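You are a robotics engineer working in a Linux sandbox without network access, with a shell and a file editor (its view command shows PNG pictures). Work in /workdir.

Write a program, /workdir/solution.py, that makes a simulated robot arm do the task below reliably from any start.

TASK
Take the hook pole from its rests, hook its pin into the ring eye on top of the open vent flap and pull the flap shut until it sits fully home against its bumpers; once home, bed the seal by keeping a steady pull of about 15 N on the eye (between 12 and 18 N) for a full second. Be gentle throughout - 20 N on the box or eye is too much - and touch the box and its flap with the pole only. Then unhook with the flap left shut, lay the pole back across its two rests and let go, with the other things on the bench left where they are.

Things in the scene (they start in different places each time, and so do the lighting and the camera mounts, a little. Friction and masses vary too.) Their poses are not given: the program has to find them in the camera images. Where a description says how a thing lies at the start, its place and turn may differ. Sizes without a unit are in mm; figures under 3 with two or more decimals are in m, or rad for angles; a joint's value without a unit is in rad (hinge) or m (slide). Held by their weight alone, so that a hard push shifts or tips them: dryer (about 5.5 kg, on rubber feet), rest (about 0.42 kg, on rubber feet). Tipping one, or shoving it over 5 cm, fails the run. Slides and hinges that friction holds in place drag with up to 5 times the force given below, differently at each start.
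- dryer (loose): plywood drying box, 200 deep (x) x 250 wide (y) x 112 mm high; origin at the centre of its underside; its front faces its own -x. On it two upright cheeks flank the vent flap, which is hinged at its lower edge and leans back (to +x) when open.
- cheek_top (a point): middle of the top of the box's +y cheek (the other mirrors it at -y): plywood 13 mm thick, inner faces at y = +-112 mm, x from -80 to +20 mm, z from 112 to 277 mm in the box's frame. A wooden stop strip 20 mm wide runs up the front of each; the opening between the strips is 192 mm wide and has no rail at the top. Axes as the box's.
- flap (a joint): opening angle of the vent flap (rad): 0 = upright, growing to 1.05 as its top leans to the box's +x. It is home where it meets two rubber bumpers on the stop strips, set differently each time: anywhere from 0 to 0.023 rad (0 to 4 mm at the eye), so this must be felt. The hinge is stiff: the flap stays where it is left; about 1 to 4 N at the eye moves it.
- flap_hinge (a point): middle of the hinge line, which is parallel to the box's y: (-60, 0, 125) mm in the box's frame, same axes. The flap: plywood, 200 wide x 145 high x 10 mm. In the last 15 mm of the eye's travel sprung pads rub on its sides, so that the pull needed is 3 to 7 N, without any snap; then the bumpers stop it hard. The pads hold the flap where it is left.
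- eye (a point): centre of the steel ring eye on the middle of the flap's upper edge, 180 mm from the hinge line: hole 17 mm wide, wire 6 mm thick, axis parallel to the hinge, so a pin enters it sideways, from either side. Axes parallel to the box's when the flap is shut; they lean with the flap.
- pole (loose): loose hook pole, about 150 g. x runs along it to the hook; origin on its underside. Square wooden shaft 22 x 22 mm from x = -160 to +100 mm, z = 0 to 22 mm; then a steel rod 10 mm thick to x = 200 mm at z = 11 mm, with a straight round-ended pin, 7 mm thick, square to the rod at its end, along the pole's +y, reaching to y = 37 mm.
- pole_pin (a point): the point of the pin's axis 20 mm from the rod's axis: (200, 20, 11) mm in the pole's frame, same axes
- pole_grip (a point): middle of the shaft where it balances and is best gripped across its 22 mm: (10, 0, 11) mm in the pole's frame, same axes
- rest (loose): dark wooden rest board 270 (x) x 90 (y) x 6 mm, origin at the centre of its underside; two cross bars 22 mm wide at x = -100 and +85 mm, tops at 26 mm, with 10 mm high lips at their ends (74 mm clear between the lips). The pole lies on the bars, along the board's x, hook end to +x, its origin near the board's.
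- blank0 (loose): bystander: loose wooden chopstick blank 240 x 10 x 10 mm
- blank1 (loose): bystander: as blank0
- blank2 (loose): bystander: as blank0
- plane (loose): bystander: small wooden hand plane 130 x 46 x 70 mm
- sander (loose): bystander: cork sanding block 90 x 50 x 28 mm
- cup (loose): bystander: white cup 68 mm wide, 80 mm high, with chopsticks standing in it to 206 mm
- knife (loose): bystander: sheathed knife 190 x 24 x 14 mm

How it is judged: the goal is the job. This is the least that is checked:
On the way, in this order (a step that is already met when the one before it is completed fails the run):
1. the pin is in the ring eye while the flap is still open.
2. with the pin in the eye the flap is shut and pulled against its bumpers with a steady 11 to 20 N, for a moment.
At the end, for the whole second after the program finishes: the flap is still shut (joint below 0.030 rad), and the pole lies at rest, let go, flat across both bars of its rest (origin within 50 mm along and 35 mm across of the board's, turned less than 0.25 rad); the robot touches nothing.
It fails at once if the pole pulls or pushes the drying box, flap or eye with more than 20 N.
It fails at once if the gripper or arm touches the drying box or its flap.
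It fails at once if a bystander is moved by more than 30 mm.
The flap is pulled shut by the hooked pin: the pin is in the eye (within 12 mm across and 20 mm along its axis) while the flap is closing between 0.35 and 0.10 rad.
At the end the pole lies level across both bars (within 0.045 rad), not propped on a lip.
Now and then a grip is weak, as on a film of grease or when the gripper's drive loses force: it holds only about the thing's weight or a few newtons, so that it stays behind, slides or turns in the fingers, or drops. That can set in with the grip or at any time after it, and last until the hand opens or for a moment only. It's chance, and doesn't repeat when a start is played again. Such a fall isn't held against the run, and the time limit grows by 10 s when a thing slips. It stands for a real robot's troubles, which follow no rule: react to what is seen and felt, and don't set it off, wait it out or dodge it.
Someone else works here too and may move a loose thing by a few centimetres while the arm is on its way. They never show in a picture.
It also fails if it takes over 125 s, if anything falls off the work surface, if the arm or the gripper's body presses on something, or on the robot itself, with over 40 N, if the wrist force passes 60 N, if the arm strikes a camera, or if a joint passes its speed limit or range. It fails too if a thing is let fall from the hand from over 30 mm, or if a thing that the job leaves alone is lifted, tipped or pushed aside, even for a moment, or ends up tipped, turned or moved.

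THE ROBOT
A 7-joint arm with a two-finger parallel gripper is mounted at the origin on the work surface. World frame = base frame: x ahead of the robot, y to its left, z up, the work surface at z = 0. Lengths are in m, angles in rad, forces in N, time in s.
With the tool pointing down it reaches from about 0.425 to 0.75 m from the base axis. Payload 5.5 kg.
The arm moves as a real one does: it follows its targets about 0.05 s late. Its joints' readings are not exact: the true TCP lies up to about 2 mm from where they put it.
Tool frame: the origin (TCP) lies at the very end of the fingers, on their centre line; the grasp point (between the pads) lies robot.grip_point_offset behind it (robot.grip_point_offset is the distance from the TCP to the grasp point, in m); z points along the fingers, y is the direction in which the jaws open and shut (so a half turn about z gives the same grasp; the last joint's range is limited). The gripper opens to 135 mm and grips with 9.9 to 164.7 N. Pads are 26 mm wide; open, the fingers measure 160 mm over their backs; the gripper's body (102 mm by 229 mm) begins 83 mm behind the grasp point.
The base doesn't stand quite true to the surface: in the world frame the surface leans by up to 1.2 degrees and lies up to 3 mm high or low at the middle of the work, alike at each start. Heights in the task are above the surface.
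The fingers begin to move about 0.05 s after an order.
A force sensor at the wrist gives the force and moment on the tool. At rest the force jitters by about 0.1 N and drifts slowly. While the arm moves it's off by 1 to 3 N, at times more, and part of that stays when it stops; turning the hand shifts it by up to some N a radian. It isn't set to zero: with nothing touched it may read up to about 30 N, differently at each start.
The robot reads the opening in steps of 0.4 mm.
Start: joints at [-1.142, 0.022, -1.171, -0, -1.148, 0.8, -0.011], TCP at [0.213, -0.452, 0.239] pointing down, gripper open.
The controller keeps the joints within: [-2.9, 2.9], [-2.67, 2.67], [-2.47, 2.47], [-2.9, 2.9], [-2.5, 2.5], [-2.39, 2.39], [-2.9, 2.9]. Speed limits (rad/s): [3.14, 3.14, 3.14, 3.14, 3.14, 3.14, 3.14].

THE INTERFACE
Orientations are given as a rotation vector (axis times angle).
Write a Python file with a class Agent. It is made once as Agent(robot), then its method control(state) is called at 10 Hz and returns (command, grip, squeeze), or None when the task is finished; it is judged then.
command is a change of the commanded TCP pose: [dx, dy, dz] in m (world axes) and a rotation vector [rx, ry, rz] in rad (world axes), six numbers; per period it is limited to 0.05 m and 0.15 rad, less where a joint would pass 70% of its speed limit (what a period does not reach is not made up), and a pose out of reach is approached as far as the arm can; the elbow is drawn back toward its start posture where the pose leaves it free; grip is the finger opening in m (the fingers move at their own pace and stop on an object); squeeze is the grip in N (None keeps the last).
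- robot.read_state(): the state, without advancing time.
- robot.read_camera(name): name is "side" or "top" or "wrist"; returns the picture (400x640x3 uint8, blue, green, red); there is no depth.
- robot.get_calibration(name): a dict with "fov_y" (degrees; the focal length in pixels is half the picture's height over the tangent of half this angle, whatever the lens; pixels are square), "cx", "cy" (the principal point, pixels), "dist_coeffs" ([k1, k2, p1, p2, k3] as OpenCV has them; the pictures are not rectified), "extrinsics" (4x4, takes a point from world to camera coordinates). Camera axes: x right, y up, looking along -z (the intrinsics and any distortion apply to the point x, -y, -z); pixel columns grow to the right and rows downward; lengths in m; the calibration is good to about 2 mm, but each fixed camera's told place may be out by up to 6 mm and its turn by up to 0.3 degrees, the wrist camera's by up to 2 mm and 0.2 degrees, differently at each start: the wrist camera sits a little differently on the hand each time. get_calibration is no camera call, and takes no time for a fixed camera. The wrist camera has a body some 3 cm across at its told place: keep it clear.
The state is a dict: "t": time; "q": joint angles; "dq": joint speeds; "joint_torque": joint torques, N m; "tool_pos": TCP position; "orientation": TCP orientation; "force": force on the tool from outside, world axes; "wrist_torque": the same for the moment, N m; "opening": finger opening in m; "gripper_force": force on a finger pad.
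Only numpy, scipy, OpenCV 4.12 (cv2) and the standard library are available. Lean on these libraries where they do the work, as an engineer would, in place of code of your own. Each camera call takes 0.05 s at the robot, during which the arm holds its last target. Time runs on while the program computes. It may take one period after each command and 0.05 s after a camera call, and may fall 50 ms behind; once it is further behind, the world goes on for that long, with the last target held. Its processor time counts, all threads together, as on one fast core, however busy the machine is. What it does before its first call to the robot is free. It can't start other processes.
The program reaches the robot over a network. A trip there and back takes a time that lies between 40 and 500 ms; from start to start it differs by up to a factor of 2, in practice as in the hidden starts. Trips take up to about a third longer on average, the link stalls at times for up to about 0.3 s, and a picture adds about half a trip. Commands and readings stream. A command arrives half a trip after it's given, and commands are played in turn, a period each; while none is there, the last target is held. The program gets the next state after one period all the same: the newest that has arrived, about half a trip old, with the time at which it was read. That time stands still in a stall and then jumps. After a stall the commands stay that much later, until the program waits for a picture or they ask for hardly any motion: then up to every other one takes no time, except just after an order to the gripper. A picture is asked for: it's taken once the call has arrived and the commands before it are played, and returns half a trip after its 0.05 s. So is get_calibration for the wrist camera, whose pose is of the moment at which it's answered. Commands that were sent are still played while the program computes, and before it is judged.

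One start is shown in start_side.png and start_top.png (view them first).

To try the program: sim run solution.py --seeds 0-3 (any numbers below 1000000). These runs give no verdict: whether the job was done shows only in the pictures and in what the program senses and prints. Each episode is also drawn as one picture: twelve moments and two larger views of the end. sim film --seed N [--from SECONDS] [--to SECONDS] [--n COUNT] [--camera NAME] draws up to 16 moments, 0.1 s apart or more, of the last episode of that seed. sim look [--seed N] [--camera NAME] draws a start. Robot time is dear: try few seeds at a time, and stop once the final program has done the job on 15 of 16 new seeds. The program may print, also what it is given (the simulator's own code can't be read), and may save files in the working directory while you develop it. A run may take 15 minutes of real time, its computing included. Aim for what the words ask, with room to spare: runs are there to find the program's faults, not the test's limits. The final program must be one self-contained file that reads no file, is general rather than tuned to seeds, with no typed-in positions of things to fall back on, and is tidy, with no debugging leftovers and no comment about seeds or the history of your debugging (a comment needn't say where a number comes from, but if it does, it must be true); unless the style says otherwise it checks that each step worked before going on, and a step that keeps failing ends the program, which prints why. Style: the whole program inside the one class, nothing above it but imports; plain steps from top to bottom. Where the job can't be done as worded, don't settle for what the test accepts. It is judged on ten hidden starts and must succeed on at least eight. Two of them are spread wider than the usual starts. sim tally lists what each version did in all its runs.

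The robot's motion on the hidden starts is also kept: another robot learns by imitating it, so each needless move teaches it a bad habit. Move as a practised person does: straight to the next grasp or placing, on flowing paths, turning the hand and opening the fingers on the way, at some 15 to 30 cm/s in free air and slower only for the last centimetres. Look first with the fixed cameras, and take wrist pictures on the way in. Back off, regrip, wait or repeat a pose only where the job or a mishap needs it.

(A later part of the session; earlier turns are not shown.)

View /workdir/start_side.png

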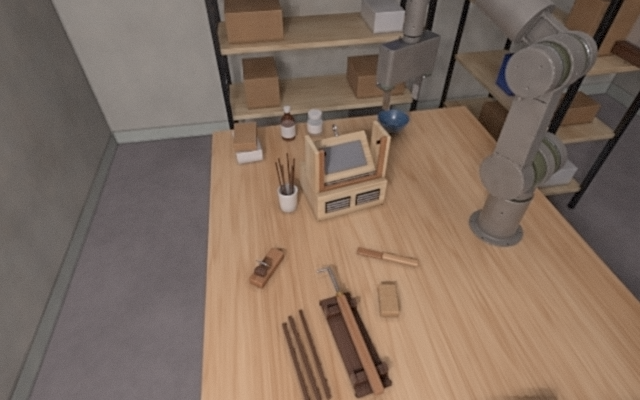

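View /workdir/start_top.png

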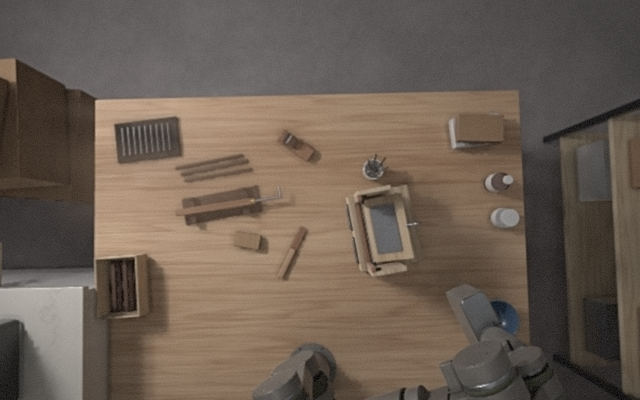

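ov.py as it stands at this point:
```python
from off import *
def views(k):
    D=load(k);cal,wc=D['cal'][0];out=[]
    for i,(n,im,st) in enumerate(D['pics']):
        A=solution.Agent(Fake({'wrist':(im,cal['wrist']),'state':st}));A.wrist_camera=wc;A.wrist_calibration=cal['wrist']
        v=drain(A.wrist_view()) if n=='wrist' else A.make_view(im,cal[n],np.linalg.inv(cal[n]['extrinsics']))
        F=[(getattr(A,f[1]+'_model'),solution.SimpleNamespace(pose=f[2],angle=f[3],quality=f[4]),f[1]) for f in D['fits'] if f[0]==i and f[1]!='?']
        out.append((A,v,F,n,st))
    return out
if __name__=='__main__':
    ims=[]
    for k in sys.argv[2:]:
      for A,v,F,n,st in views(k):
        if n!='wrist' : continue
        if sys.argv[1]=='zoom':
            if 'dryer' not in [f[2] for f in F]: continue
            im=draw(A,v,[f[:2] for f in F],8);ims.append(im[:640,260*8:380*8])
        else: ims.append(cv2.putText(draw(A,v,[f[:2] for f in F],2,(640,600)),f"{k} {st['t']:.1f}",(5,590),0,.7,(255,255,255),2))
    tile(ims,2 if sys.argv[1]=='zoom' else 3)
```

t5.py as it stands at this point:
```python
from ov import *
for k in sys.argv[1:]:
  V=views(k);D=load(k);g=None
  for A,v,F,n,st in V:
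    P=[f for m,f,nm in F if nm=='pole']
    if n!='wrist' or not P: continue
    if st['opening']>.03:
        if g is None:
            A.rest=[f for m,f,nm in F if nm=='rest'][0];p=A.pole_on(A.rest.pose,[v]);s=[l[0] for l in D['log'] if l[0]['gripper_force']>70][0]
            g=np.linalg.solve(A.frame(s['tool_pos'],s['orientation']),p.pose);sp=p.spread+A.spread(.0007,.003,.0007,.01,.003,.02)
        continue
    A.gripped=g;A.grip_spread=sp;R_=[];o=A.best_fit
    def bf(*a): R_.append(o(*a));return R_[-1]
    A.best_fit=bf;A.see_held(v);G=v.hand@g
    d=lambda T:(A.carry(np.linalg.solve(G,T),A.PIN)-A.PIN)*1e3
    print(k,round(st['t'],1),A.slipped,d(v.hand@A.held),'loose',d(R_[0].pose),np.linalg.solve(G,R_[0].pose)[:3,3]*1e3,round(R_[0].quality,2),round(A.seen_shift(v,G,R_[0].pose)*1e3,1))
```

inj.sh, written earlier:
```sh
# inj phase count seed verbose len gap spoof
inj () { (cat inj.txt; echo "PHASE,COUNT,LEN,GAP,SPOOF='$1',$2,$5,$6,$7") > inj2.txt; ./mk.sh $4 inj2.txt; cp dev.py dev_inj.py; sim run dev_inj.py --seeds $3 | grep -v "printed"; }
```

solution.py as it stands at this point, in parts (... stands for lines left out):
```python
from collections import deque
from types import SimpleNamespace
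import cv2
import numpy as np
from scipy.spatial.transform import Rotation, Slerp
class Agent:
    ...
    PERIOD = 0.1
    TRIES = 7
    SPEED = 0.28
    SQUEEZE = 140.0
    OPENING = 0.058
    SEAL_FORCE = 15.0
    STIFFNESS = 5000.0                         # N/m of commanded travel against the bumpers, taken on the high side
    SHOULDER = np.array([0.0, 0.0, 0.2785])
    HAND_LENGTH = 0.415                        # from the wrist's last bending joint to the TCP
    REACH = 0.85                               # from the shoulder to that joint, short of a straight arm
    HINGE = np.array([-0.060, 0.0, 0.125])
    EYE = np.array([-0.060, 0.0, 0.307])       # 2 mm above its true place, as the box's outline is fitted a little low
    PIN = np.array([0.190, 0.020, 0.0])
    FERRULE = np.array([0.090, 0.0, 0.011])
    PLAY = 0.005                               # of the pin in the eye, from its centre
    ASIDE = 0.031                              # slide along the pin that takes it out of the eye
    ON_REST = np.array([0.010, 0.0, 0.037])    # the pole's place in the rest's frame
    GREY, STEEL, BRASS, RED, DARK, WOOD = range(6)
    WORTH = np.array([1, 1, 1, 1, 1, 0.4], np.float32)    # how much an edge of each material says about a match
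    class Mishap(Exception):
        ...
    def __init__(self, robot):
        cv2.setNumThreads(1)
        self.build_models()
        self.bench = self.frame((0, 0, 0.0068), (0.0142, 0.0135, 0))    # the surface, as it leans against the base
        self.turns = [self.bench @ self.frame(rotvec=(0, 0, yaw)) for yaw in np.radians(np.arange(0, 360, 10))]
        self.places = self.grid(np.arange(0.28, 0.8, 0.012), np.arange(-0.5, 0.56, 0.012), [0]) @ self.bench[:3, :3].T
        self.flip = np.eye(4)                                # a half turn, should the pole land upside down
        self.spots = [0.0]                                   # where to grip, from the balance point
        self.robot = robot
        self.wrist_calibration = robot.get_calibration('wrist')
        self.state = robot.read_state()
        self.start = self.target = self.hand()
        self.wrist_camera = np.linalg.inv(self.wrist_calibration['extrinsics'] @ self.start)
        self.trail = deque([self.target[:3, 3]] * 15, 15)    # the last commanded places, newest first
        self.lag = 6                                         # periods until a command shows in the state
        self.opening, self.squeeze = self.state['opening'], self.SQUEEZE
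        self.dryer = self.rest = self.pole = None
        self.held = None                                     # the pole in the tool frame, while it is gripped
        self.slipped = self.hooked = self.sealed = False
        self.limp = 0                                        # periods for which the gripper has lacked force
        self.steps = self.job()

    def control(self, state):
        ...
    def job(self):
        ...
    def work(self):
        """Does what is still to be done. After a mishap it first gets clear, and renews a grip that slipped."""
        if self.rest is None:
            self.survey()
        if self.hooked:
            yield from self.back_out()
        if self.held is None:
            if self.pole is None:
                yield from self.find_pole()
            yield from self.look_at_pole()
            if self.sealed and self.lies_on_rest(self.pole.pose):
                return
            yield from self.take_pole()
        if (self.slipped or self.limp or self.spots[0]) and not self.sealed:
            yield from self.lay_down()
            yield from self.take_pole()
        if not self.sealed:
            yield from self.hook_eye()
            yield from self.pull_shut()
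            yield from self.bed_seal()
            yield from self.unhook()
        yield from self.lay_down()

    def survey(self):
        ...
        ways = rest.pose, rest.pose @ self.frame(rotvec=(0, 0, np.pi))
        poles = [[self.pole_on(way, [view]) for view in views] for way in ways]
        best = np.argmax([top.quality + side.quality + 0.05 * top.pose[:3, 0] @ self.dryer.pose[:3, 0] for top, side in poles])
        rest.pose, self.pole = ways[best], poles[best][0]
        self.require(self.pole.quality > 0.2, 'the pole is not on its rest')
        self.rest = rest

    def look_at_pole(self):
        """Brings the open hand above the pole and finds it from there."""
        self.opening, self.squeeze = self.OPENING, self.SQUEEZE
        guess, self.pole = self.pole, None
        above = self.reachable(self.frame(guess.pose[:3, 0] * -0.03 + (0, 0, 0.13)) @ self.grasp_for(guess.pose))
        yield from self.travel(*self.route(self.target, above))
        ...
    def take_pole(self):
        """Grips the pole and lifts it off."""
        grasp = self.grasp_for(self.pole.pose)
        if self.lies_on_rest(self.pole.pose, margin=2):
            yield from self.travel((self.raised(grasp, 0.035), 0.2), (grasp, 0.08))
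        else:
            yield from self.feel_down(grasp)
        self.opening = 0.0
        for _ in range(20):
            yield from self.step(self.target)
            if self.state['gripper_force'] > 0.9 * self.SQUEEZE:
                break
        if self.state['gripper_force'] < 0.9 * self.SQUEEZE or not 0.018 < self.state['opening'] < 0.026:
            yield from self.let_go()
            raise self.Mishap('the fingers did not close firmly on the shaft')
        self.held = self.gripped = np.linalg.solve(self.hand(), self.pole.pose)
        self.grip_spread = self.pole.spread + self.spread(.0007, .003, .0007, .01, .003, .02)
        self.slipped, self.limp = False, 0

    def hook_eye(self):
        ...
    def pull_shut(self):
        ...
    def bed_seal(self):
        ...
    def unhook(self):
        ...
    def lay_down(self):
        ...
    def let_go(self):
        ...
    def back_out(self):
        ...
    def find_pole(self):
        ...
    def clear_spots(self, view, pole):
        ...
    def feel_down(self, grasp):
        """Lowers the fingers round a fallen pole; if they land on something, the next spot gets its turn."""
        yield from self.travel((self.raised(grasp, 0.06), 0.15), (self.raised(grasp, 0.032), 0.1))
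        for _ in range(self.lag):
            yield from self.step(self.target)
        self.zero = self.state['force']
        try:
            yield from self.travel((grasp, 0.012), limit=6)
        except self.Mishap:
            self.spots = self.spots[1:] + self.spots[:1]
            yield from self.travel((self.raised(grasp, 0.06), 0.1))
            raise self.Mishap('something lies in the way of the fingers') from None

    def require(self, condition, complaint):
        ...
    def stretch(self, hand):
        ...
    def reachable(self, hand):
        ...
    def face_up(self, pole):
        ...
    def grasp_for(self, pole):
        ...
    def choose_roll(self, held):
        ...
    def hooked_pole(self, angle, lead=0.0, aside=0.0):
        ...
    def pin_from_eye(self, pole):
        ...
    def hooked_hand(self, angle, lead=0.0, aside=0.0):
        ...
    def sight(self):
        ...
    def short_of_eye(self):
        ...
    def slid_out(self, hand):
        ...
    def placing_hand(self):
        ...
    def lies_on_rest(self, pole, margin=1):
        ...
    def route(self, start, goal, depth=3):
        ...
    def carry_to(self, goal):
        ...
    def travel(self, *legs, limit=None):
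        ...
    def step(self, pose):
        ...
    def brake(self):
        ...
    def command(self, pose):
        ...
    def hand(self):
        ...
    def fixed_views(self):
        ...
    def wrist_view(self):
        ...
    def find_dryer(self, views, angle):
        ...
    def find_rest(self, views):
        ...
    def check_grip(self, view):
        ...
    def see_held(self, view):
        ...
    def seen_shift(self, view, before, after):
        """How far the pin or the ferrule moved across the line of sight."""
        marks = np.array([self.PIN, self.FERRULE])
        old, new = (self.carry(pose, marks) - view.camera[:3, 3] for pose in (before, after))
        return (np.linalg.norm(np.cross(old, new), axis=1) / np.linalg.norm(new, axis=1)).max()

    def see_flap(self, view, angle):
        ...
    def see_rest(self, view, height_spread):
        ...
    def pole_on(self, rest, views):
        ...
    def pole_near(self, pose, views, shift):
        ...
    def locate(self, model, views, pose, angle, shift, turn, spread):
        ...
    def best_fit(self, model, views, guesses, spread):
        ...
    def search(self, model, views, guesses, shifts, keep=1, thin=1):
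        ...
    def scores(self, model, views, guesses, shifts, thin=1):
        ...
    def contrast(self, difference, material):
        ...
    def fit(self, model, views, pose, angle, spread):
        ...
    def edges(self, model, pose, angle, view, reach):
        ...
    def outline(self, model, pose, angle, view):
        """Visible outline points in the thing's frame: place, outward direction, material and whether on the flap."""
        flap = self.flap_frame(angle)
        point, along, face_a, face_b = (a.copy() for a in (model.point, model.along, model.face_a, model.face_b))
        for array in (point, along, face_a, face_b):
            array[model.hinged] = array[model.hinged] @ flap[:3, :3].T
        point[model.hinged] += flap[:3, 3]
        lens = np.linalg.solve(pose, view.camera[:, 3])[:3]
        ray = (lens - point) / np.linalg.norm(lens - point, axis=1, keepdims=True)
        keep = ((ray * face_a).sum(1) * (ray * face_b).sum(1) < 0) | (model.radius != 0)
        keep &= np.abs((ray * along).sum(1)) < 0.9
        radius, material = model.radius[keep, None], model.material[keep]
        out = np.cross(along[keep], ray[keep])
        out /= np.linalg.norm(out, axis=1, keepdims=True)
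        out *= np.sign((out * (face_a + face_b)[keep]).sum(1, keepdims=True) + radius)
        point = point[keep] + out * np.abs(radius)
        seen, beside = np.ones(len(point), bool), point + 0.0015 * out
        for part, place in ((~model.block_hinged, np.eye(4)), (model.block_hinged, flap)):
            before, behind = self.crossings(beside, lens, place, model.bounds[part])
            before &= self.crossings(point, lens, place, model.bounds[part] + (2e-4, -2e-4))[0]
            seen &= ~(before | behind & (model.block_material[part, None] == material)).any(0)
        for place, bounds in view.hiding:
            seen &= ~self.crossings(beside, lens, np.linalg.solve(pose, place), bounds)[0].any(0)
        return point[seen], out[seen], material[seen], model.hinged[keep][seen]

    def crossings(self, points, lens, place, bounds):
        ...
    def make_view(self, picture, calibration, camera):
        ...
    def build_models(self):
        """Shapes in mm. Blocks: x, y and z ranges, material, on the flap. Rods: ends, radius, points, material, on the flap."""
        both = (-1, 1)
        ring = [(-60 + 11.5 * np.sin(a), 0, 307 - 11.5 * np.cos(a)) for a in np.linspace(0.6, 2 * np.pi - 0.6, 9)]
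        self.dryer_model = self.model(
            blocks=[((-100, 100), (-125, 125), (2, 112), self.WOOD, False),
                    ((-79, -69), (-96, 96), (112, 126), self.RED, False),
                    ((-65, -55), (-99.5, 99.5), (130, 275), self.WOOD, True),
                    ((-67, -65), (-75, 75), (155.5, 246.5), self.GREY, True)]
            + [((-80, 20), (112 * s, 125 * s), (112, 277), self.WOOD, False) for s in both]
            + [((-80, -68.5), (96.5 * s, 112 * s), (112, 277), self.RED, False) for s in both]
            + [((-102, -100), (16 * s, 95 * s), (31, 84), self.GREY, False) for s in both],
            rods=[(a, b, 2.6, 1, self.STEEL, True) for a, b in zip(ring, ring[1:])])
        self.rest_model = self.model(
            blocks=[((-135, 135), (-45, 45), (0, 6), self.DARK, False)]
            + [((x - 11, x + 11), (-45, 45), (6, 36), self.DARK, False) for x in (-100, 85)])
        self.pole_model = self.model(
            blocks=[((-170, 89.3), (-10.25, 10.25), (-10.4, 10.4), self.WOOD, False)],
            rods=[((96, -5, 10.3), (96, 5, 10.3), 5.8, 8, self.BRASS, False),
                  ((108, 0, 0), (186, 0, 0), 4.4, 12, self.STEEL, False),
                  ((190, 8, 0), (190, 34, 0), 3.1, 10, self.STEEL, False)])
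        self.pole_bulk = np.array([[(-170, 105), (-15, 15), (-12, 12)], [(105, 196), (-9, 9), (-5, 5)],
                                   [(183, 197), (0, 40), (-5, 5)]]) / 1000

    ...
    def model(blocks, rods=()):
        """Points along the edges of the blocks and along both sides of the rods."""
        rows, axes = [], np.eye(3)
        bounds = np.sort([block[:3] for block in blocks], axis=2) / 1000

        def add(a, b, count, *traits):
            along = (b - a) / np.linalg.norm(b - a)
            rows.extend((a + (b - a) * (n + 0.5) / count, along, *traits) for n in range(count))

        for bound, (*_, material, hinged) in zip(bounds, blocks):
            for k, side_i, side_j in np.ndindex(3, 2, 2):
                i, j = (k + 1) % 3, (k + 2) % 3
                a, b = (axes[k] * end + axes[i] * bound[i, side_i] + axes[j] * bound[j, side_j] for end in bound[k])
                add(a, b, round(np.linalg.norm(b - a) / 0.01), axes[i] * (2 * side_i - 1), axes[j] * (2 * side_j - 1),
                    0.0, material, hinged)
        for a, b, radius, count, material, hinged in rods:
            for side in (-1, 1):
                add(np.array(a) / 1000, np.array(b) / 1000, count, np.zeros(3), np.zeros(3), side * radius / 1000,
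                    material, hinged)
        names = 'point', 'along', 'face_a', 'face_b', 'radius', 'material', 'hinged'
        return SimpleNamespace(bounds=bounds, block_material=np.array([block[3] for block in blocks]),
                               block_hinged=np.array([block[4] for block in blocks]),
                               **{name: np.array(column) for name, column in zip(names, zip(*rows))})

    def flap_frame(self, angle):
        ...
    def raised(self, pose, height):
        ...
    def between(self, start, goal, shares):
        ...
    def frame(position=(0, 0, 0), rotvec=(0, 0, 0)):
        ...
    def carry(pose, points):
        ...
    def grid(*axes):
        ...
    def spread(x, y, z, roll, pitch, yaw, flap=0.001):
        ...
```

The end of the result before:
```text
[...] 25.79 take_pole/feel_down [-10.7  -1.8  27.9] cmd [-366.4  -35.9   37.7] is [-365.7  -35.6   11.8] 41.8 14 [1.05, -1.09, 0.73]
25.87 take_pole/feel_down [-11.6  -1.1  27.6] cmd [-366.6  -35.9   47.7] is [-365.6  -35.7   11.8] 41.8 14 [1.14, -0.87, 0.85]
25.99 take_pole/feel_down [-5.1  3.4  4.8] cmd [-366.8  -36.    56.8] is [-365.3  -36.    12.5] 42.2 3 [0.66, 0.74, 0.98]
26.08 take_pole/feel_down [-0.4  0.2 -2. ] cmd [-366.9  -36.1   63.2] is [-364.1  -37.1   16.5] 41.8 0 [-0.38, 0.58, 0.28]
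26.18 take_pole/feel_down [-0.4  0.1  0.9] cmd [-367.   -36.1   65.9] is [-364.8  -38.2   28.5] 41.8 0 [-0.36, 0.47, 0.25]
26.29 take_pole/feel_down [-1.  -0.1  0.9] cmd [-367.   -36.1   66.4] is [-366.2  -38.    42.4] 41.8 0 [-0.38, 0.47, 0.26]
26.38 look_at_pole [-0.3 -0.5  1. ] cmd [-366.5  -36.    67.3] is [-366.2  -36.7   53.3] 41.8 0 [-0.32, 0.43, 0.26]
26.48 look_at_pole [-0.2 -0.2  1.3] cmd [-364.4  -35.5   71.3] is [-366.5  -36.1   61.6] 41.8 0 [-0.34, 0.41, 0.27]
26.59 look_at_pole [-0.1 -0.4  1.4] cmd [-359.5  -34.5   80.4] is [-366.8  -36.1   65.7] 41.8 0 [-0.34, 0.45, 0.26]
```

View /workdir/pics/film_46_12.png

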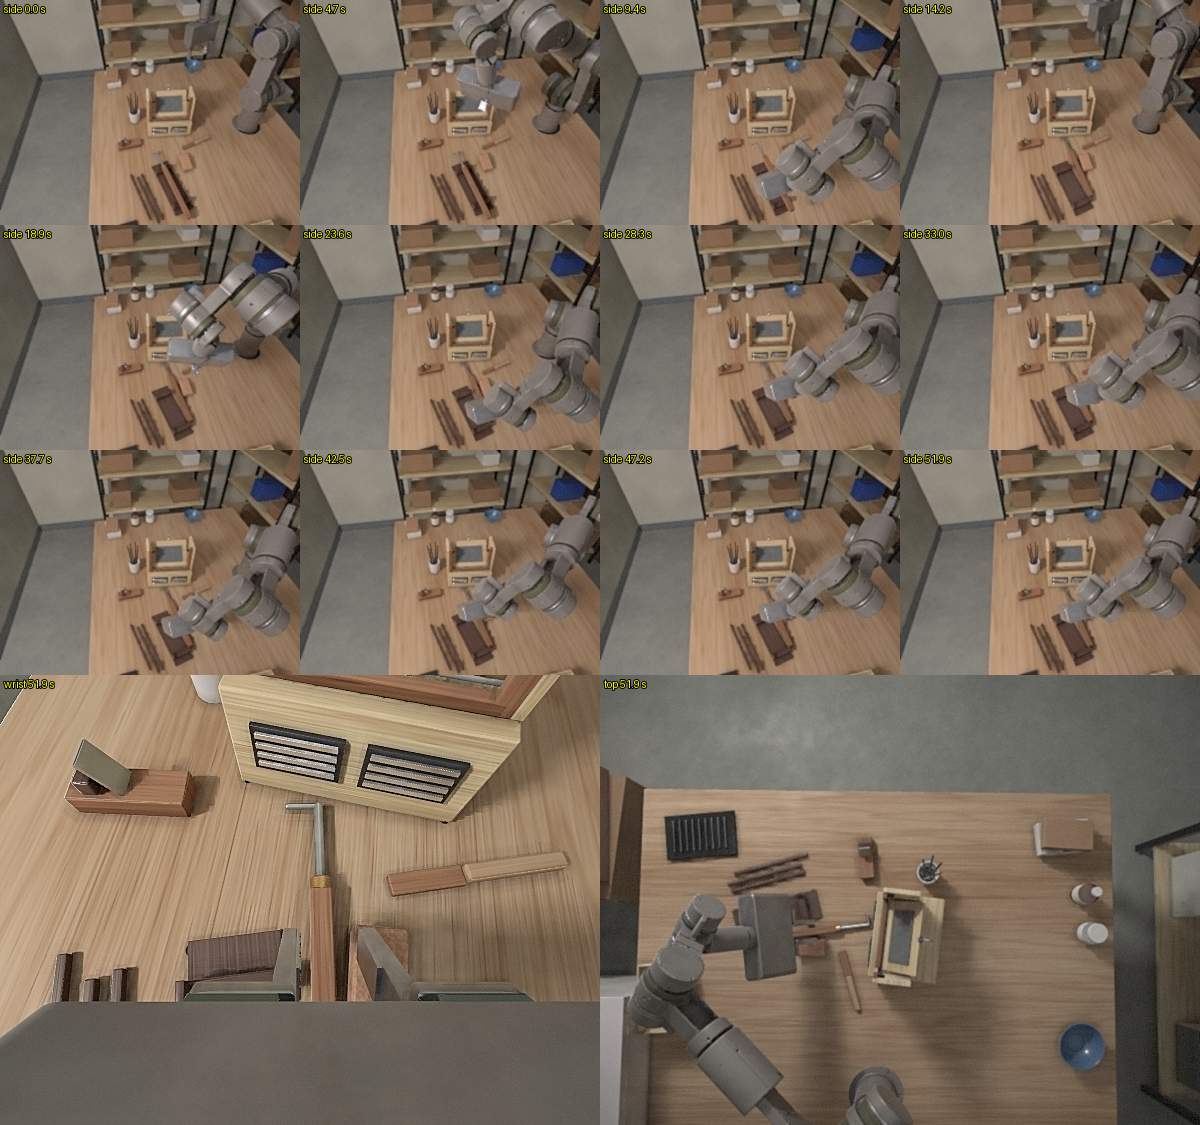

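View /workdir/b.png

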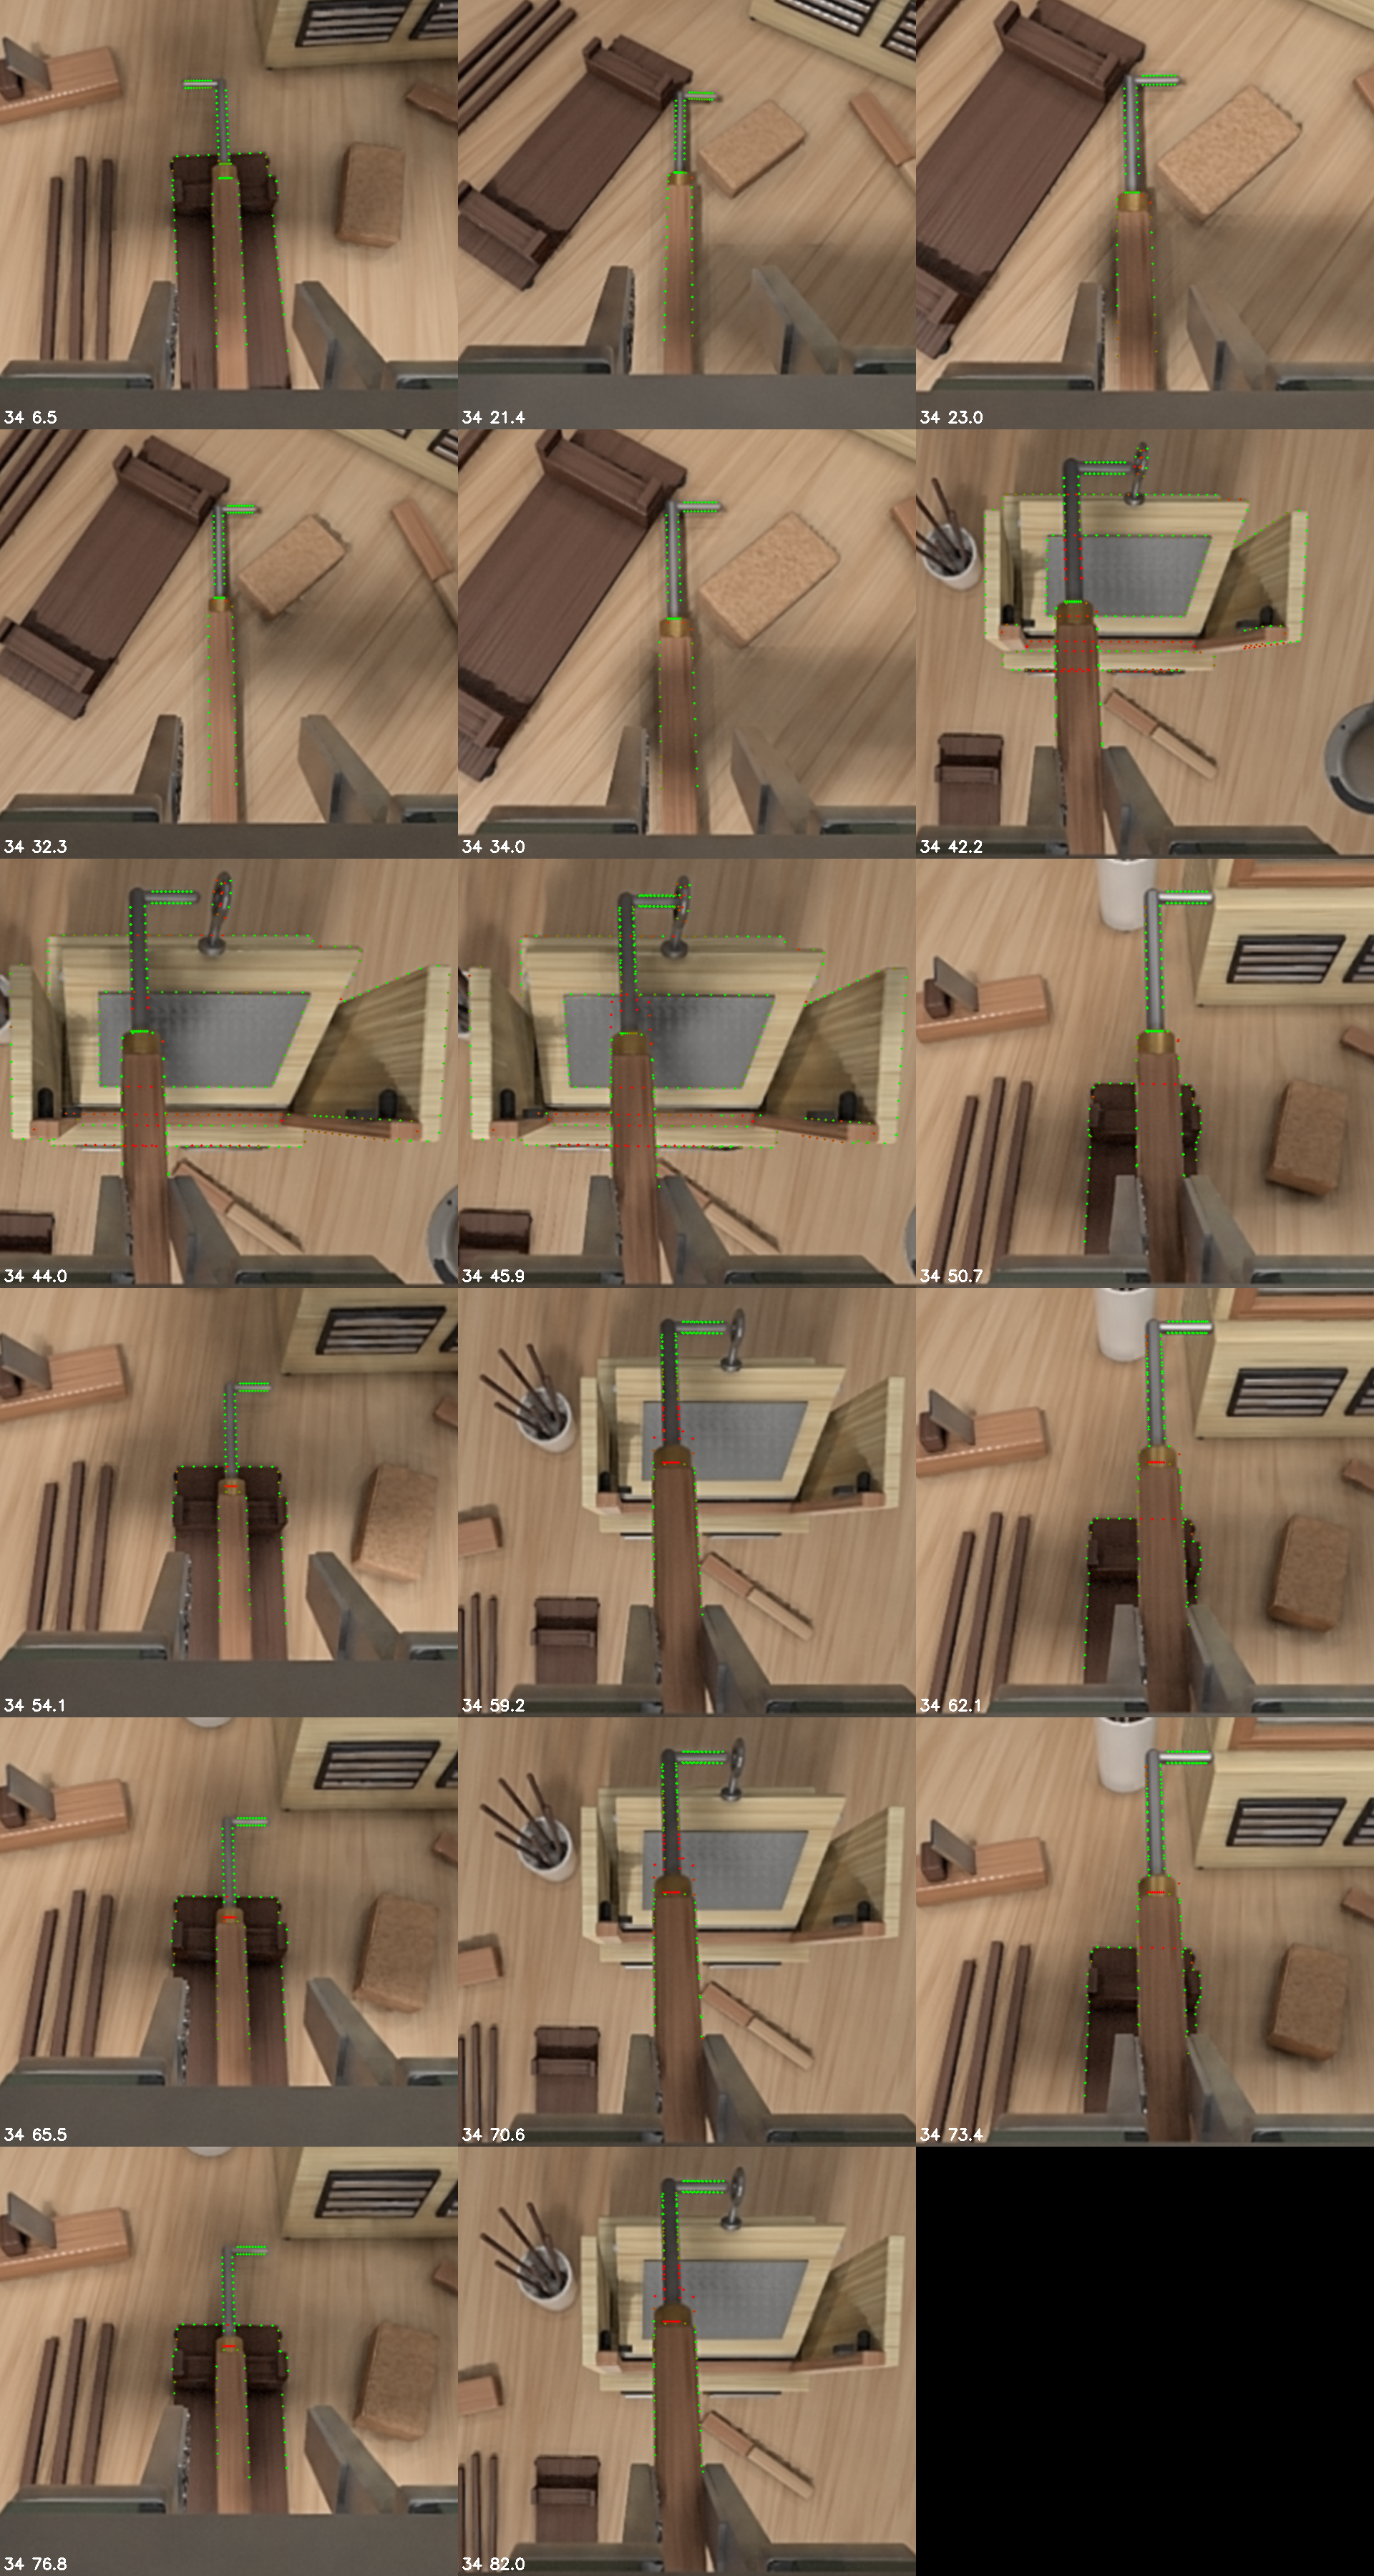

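```bash
cd /workdir && python3 - <<'E'
s=open('solution.py').read()
def rep(a,b):
    global s
    assert s.count(a)==1,a
    s=s.replace(a,b)
rep('''            rods=[((96, -5, 10.3), (96, 5, 10.3), 5.8, 8, self.BRASS, False),
                  ((108, 0, 0), (186, 0, 0), 4.4, 12, self.STEEL, False),
                  ((190, 8, 0), (190, 34, 0), 3.1, 10, self.STEEL, False)])''','''            rods=[((96, -5, 10.3 * s), (96, 5, 10.3 * s), 5.8, 8, self.BRASS, False) for s in both]
            + [((108, 0, 0), (186, 0, 0), 4.4, 12, self.STEEL, False),
               ((190, 8, 0), (190, 34, 0), 3.1, 10, self.STEEL, False)])''')
rep("marks = np.array([self.PIN, self.FERRULE])","marks = np.array([self.PIN, self.carry(self.flip, self.FERRULE)])")
rep('''        except self.Mishap:
            self.spots = self.spots[1:]''','''        except self.Mishap:
            if (self.hand() - grasp)[2, 3] < 0.009:    # only a thin thing, such as the rest's board
                return (yield from self.travel((self.raised(self.hand(), 0.002), 0.02)))
            self.spots = self.spots[1:]''')
rep("if (self.slipped or self.limp or self.spots[0]) and not self.sealed:","if (self.slipped or self.limp or self.fallen) and not self.sealed:")
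rep('''        if self.lies_on_rest(self.pole.pose, margin=2):
            yield from self.travel((self.raised(grasp, 0.035), 0.2), (grasp, 0.08))
        else:
            yield from self.feel_down(grasp)
''','''        self.fallen = not self.lies_on_rest(self.pole.pose, margin=2)
        if self.fallen:
            yield from self.feel_down(grasp)
        else:
            yield from self.travel((self.raised(grasp, 0.035), 0.2), (grasp, 0.08))
''')
rep("self.slipped = self.hooked = self.sealed = False","self.fallen = self.slipped = self.hooked = self.sealed = False")
open('solution.py','w').write(s)
E
cat > t8.py <<'E'
from ov import *
for k in (34,33):
  V=views(k);D=load(k)
  P=[f for f in D['fits'] if f[1]=='pole' and f[5] in('look_at_pole','find_pole')]
  top=[i for i,v in enumerate(V) if v[3]=='top'][1]
  A=V[0][0];vs=[V[top][1],V[top+1][1]]
  g=[(pose @ A.frame((0, 0, 0.02), (roll, 0, 0)), 0) for pose in A.turns for roll in (0, np.pi)]
  g=A.search(A.pole_model, vs[:1], g, A.places, keep=5, thin=2)
  F=[A.pole_near(p,vs,.01) for p,_ in g];[print('  ',show(f)) for f in F];f=max(F,key=lambda f:f.quality)
  f=A.pole_near(f.pose,[V[top+2][1]],.03);print(k,show(f))
  f=A.pole_near(f.pose,[V[top+2][1],V[top+3][1]],.01);print(k,show(f),np.linalg.solve(A.bench,f.pose)[2,3])
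E
python3 t8.py; python3 t5.py 16 17 18 19 | tail -30
```

```text
   [417.51 238.45  16.46] [-179.56   -3.68  -48.29] a=0.000 q=0.47
   [418.55 239.91  19.7 ] [  0.33  -1.82 -49.11] a=0.000 q=0.45
   [392.61 -97.47  75.29] [ 179.01    2.64 -170.62] a=0.000 q=0.29
   [474.28 -85.64  75.9 ] [0.87 1.67 7.6 ] a=0.000 q=0.27
   [474.27 -87.15  71.19] [ 0.26 -6.36  6.45] a=0.000 q=0.25
34 [420.19 236.34  15.55] [-179.43   -0.56  -50.75] a=0.000 q=0.73
34 [419.93 236.57  16.22] [-179.25   -0.51  -50.76] a=0.000 q=0.78 0.011727105778690815
   [501.2  222.82  26.56] [ -0.9    2.07 -82.52] a=0.000 q=0.50
   [500.98 222.44  24.72] [179.16   2.74 -82.62] a=0.000 q=0.43
   [499.14 100.22  24.16] [ -0.92   2.19 -99.24] a=0.000 q=0.26
   [506.81  99.41  25.6 ] [179.25   2.69 -87.57] a=0.000 q=0.32
   [585.42   0.9   10.69] [  -0.86    4.71 -166.72] a=0.000 q=0.24
33 [497.71 216.92  13.43] [ -0.99  -0.65 -82.05] a=0.000 q=0.70
33 [497.21 217.68  13.66] [ -1.15  -0.95 -82.05] a=0.000 q=0.70 0.010479312363788192
16 12.2 False [-0.77  0.49  1.05] loose [ 2.07  0.34 -1.43] [ 2.32 -1.16 -6.96] 0.6 0.6
16 14.0 True [ 11.32  -0.34 -10.15] loose [ 11.32  -0.34 -10.15] [12.01  0.54  7.06] 0.64 10.0
16 16.7 False [-0.75  0.73  0.58] loose [ 11.46  -0.37 -10.87] [12.27  0.65  7.77] 0.57 10.2
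16 25.0 True [10.98 -0.87 -9.3 ] loose [10.98 -0.87 -9.3 ] [11.58  0.72  7.66] 0.67 10.0
16 27.4 False [-0.37  0.31  1.01] loose [ 13.1   -1.01 -11.51] [13.66  0.27  4.66] 0.68 10.2
17 12.6 False [-0.35  0.02  1.2 ] loose [-1.37  0.15  2.3 ] [-1.33 -0.21  2.58] 0.57 0.8
17 14.3 False [-0.29 -0.36  1.29] loose [11.17 -1.5  -9.32] [11.86  0.58  9.08] 0.57 10.6
17 16.9 True [ 23.51  -2.29 -21.14] loose [ 23.51  -2.29 -21.14] [25.44  0.36  7.71] 0.56 17.7
17 28.5 False [-0.3  -0.29  1.55] loose [10.01 -1.19 -7.92] [10.59  0.54  9.05] 0.65 9.9
17 31.1 False [ 0.07 -0.59  1.58] loose [ 3.92 -0.79 -1.68] [ 4.01 -0.73 -8.02] 0.59 1.6
18 12.7 True [ 8.58 -1.87 -7.54] loose [ 8.58 -1.87 -7.54] [9.13 0.32 9.49] 0.55 8.9
18 14.5 True [ 7.98 -1.61 -7.09] loose [ 7.98 -1.61 -7.09] [8.55 0.26 9.9 ] 0.58 8.7
18 17.3 True [ 7.4  -1.51 -7.08] loose [ 7.4  -1.51 -7.08] [7.96 0.19 9.6 ] 0.55 8.1
18 27.9 True [ 7.85 -1.96 -6.57] loose [ 7.85 -1.96 -6.57] [8.33 0.44 9.88] 0.61 8.6
18 30.9 True [ 8.55 -1.87 -7.1 ] loose [ 8.55 -1.87 -7.1 ] [ 9.12 -0.01  9.87] 0.61 9.1
19 12.1 False [-1.24  0.65  1.51] loose [-0.15  0.73  0.78] [-0.06  0.38 -3.39] 0.53 1.2
19 13.9 True [ 23.87  -0.87 -21.76] loose [ 23.87  -0.87 -21.76] [26.11  1.69  8.98] 0.66 18.5
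19 16.6 True [10.09  0.34 -9.24] loose [10.09  0.34 -9.24] [10.77  1.76  8.46] 0.62 9.7
19 25.6 False [-0.96  1.06  1.65] loose [10.8   0.18 -9.01] [11.46  1.67  8.58] 0.66 10.3
19 28.1 True [10.04  0.09 -8.32] loose [10.04  0.09 -8.32] [10.65  2.01  9.09] 0.64 10.0
```

```bash
cd /workdir && python3 - <<'E'
s=open('solution.py').read()
def rep(a,b):
    global s
    assert s.count(a)==1,a
    s=s.replace(a,b)
rep("5.8, 8, self.BRASS, False) for s in both]","5.8, 8, s, self.BRASS, False) for s in both]")
rep("4.4, 12, self.STEEL","4.4, 12, 0, self.STEEL")
rep("3.1, 10, self.STEEL","3.1, 10, 0, self.STEEL")
rep("2.6, 1, self.STEEL","2.6, 1, 0, self.STEEL")
rep('''"""Shapes in mm. Blocks: x, y and z ranges, material, on the flap. Rods: ends, radius, points, material, on the flap."""''',
'''"""The things' shapes, in mm.

        A block: x, y and z ranges, material, whether on the flap.
        A rod: ends, radius, number of points, the z side it is seen from (0 for any), material, whether on the flap.
        """''')
rep("for a, b, radius, count, material, hinged in rods:","for a, b, radius, count, up, material, hinged in rods:")
rep("count, np.zeros(3), np.zeros(3), side * radius","count, up * axes[2], -up * axes[2], side * radius")
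rep("        keep = ((ray * face_a).sum(1) * (ray * face_b).sum(1) < 0) | (model.radius != 0)\n",
"""        facing = (ray * face_a).sum(1)
        keep = np.where(model.radius != 0, facing >= 0, facing * (ray * face_b).sum(1) < 0)
""")
open('solution.py','w').write(s)
E
python3 t8.py; python3 t5.py $(seq 16 31) > t5.out; grep -c False t5.out; grep True t5.out; cat t5.py
```

```text
   [393.51 -97.93  74.84] [ 178.9     3.28 -169.93] a=0.000 q=0.30
   [417.22 238.61  16.09] [-179.57   -3.54  -48.33] a=0.000 q=0.48
   [392.92 -96.73  73.24] [  -0.89    3.65 -171.25] a=0.000 q=0.30
   [418.15 240.32  19.5 ] [  0.36  -1.59 -49.19] a=0.000 q=0.45
   [474.51 -84.79  22.3 ] [1.14 1.09 8.55] a=0.000 q=0.22
34 [420.14 236.38  15.68] [-179.52   -0.53  -50.74] a=0.000 q=0.81
34 [419.81 236.84  16.99] [-179.38   -0.39  -50.78] a=0.000 q=0.87 0.012488759046211632
   [501.2  222.42  26.12] [ -0.9    2.07 -82.52] a=0.000 q=0.52
   [585.57   0.88   9.65] [  -0.85    5.23 -166.83] a=0.000 q=0.27
   [501.   220.81  23.52] [179.14   3.11 -82.71] a=0.000 q=0.44
   [ 525.34 -116.16   19.43] [-179.07   -0.6    -3.27] a=0.000 q=0.32
   [719.72 467.34  55.24] [-179.49    6.02   86.48] a=0.000 q=0.33
33 [497.71 216.92  13.39] [ -0.98  -0.66 -82.05] a=0.000 q=0.76
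33 [497.21 217.78  13.74] [ -1.13  -0.95 -82.06] a=0.000 q=0.78 0.010561961854325706
80
21 28.4 True [ 41.29  -0.06 -68.94] loose [ 41.29  -0.06 -68.94] [52.37 -2.97 -5.99] 0.28 20.1
from ov import *
for k in sys.argv[1:]:
  V=views(k);D=load(k);g=None
  for A,v,F,n,st in V:
    P=[f for m,f,nm in F if nm=='pole']
    if n!='wrist' or not P: continue
    if st['opening']>.03:
        if g is None:
            A.rest=[f for m,f,nm in F if nm=='rest'][0];p=A.pole_on(A.rest.pose,[v]);s=[l[0] for l in D['log'] if l[0]['gripper_force']>70][0]
            g=np.linalg.solve(A.frame(s['tool_pos'],s['orientation']),p.pose);sp=p.spread+A.spread(.0007,.003,.0007,.01,.003,.02)
        continue
    A.gripped=g;A.grip_spread=sp;R_=[];o=A.best_fit
    def bf(*a): R_.append(o(*a));return R_[-1]
    A.best_fit=bf;A.see_held(v);G=v.hand@g
    d=lambda T:(A.carry(np.linalg.solve(G,T),A.PIN)-A.PIN)*1e3
    print(k,round(st['t'],1),A.slipped,d(v.hand@A.held),'loose',d(R_[0].pose),np.linalg.solve(G,R_[0].pose)[:3,3]*1e3,round(R_[0].quality,2),round(A.seen_shift(v,G,R_[0].pose)*1e3,1))
```

```bash
cd /workdir && . ./inj.sh; inj pull_shut 14 21 1 300 0.0214 1
```

```text
seed 21: ran (41.58 s, 1.57 s of it while the program computed)
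  peaks (forces smoothed over 0.04 s; joint_speed as a share of its limit): {'wrist_N': 14.73, 'joint_speed': 0.26}
    log 35
      0.1 dryer [ 446.9 -158.5    0. ] [ -0.61   0.92 -80.88] a=0.748 q=0.56 eye=[ 460.4 -225.1  257.3]
      0.1 rest [586.9 200.6   1.8] [ 0.67 -0.9  96.93] a=0.000 q=0.77
      0.1 pole [612.  239.4  39.1] [ 0.71 -0.89 95.95] a=0.000 q=0.18
      0.1 pole [547.1 252.7  40.1] [ 0.67 -0.9  95.94] a=0.000 q=0.29
      0.1 pole [591.1 201.1  38.7] [ -0.7    0.88 -85.15] a=0.000 q=0.47
      0.1 pole [578.6 191.7  38.7] [ -0.71   0.88 -84.9 ] a=0.000 q=0.46
    0.1 look_at_pole
      6.4 rest [578.9 192.6   4. ] [ -0.66   0.9  -82.32] a=0.000 q=0.72
      6.4 pole [582.5 192.3  42. ] [ -0.65   0.74 -84.38] a=0.000 q=0.78
    5.9 take_pole
    8.6 hook_eye
    At 8.9 s: the gripper lost its force.
    8.9 lay_down
      9.6 pole [581.8 194.4  60.6] [ -0.25   0.87 -84.4 ] a=0.000 q=0.76 dpin=[-0.5 -1.8  2.1] dgrip=[-0.5 -1.8  1.5]
      9.6 pole [582.3 198.   67.7] [ -0.54   1.87 -84.49] a=0.000 q=0.77 dpin=[-4.1 -1.3  5.8] dgrip=[-4.2 -1.1  8.6]
      9.6 rest [578.4 191.7   4.7] [ -0.67   0.87 -82.48] a=0.000 q=0.63
    10.6 lay_down/let_go
    12.0 lay_down
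      12.7 rest [578.3 192.7   4.8] [ -0.67   0.87 -82.53] a=0.000 q=0.66
      12.7 pole [578.3 179.9  42.6] [ -0.63   0.75 -82.44] a=0.000 q=0.80
    12.1 take_pole
    14.6 hook_eye
      18.1 pole [377.6 -21.1 418.4] [ -0.46  22.31 -81.02] a=0.000 q=0.63 dpin=[-0.6  0.1  0.9] dgrip=[-0.6 -0.3  0.5]
      18.1 pole [376.6 -21.3 410.7] [ -0.4   20.9  -80.77] a=0.000 q=0.64 dpin=[ 2.2 -0.  -1.5] dgrip=[ 2.4 -1.2 -6.6]
      18.1 dryer [ 448.  -162.6   -2. ] [ -0.77   1.03 -81.18] a=0.760 q=0.63 eye=[ 462.1 -231.2  253.7]
      19.9 pole [385.6 -66.2 328.4] [ -0.96  22.87 -81.65] a=0.000 q=0.72 dpin=[-0.6 -0.3  0.9] dgrip=[-0.6 -0.2  0.5]
      19.9 pole [384.4 -66.4 320. ] [ -0.86  21.36 -81.34] a=0.000 q=0.73 dpin=[ 2.5 -0.5 -1.8] dgrip=[ 2.7 -1.3 -7.3]
      19.9 dryer [ 447.6 -163.    -1.2] [ -0.74   1.03 -81.21] a=0.750 q=0.63 eye=[ 461.4 -230.4  255.7]
    21.2 pull_shut
      22.6 pole [414.9 -47.3 334.3] [ -0.68  21.05 -81.37] a=0.000 q=0.66 dpin=[-0.6 -0.1  0.4] dgrip=[-0.6 -0.3  0.1]
      22.6 pole [414.  -47.7 327. ] [ -0.57  19.74 -81.14] a=0.000 q=0.67 dpin=[ 2.1 -0.3 -2. ] dgrip=[ 2.3 -1.1 -6.6]
      22.6 dryer [ 447.2 -162.8   -0.5] [ -0.78   1.02 -81.29] a=0.715 q=0.67 eye=[ 460.4 -225.4  260.8]
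    INJECT 23.1
      real 23.6 140.0 21.5
      real 24.1 21.8 21.9
      real 24.6 21.7 21.9
    24.6 bed_seal
      real 25.1 21.8 21.9
      real 25.6 21.8 21.9
      real 26.1 21.8 21.9
      real 26.6 21.8 21.9
      real 27.1 21.8 21.9
      real 27.6 21.8 21.9
      real 28.1 21.8 21.9
      real 28.6 19.3 21.9
      real 29.1 21.6 21.9
      real 29.6 21.6 21.9
      real 30.1 21.6 21.9
      real 30.6 21.6 21.9
      real 31.1 21.6 21.9
    31.6 unhook
      real 31.6 21.6 21.9
      real 32.1 21.6 21.9
      real 32.6 21.7 21.9
      33.5 pole [364.2  72.4 315. ] [ -0.73   1.57 -81.36] a=0.000 q=0.71 dpin=[-0.   0.   2.3] dgrip=[-0.   0.1  1.5]
      33.5 pole [363.4  68.5 305.6] [ -0.76  -0.31 -81.03] a=0.000 q=0.73 dpin=[ 3.7 -0.2 -0.8] dgrip=[ 3.9 -1.1 -7.8]
      33.5 dryer [ 447.5 -163.4    0.4] [ -0.87   0.99 -81.31] a=0.019 q=0.70 eye=[ 444.3 -112.   308.3]
    33.0 lay_down
      real 33.7 21.7 21.9
      real 34.2 21.6 21.9
      real 34.7 21.7 21.9
      real 35.2 21.7 21.9
      real 35.8 21.7 21.9
      36.7 pole [580.2 182.  154.2] [ -0.38   0.75 -82.48] a=0.000 q=0.67 dpin=[-0.1  0.2  2.3] dgrip=[-0.1 -0.   1.5]
      36.7 pole [579.1 177.8 144.5] [ -0.55  -1.27 -82.05] a=0.000 q=0.69 dpin=[ 3.7  0.1 -0.7] dgrip=[ 4.  -1.5 -8.1]
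      36.7 rest [578.4 192.8   4.8] [ -0.68   0.87 -82.53] a=0.000 q=0.64
      real 36.9 21.7 21.9
      real 37.4 21.7 21.9
      real 37.8 21.7 21.9
    38.0 lay_down/let_go
      real 38.2 21.7 21.9
      real 38.2 21.7 21.9
      real 38.4 21.7 21.9
      real 38.5 0.1 22.2
      real 38.5 0.0 30.2
      real 38.6 0.0 53.5
      real 38.7 0.0 56.9
      real 38.9 0.0 58.1
    39.5 lay_down
      40.0 rest [578.2 192.7   4.9] [ -0.68   0.86 -82.46] a=0.000 q=0.68
      40.0 pole [579.8 179.9  42.7] [ -0.64   0.73 -82.47] a=0.000 q=0.80
    Done: the flap is shut, its seal is bedded and the pole is back on its rest.
    39.5 
    SUM roll 0 lag 5 hookF 0.8 pullF 7.9 sealF 14.9 held 4.1s sealT 6.9 arcF [[ 7.8  1.6 -1.2]] tare [-0.5 -0.3 -0.2] flap [0.748, 0.76, 0.75, 0.715, 0.019] minq {'dryer': 0.63, 'rest': 0.63, 'pole': 0.46}
    WEAK (8.7, 47) (10.5, 44) 13
seed 21 drawn, picture: /workdir/pics/film_48_21.png
1 run
```

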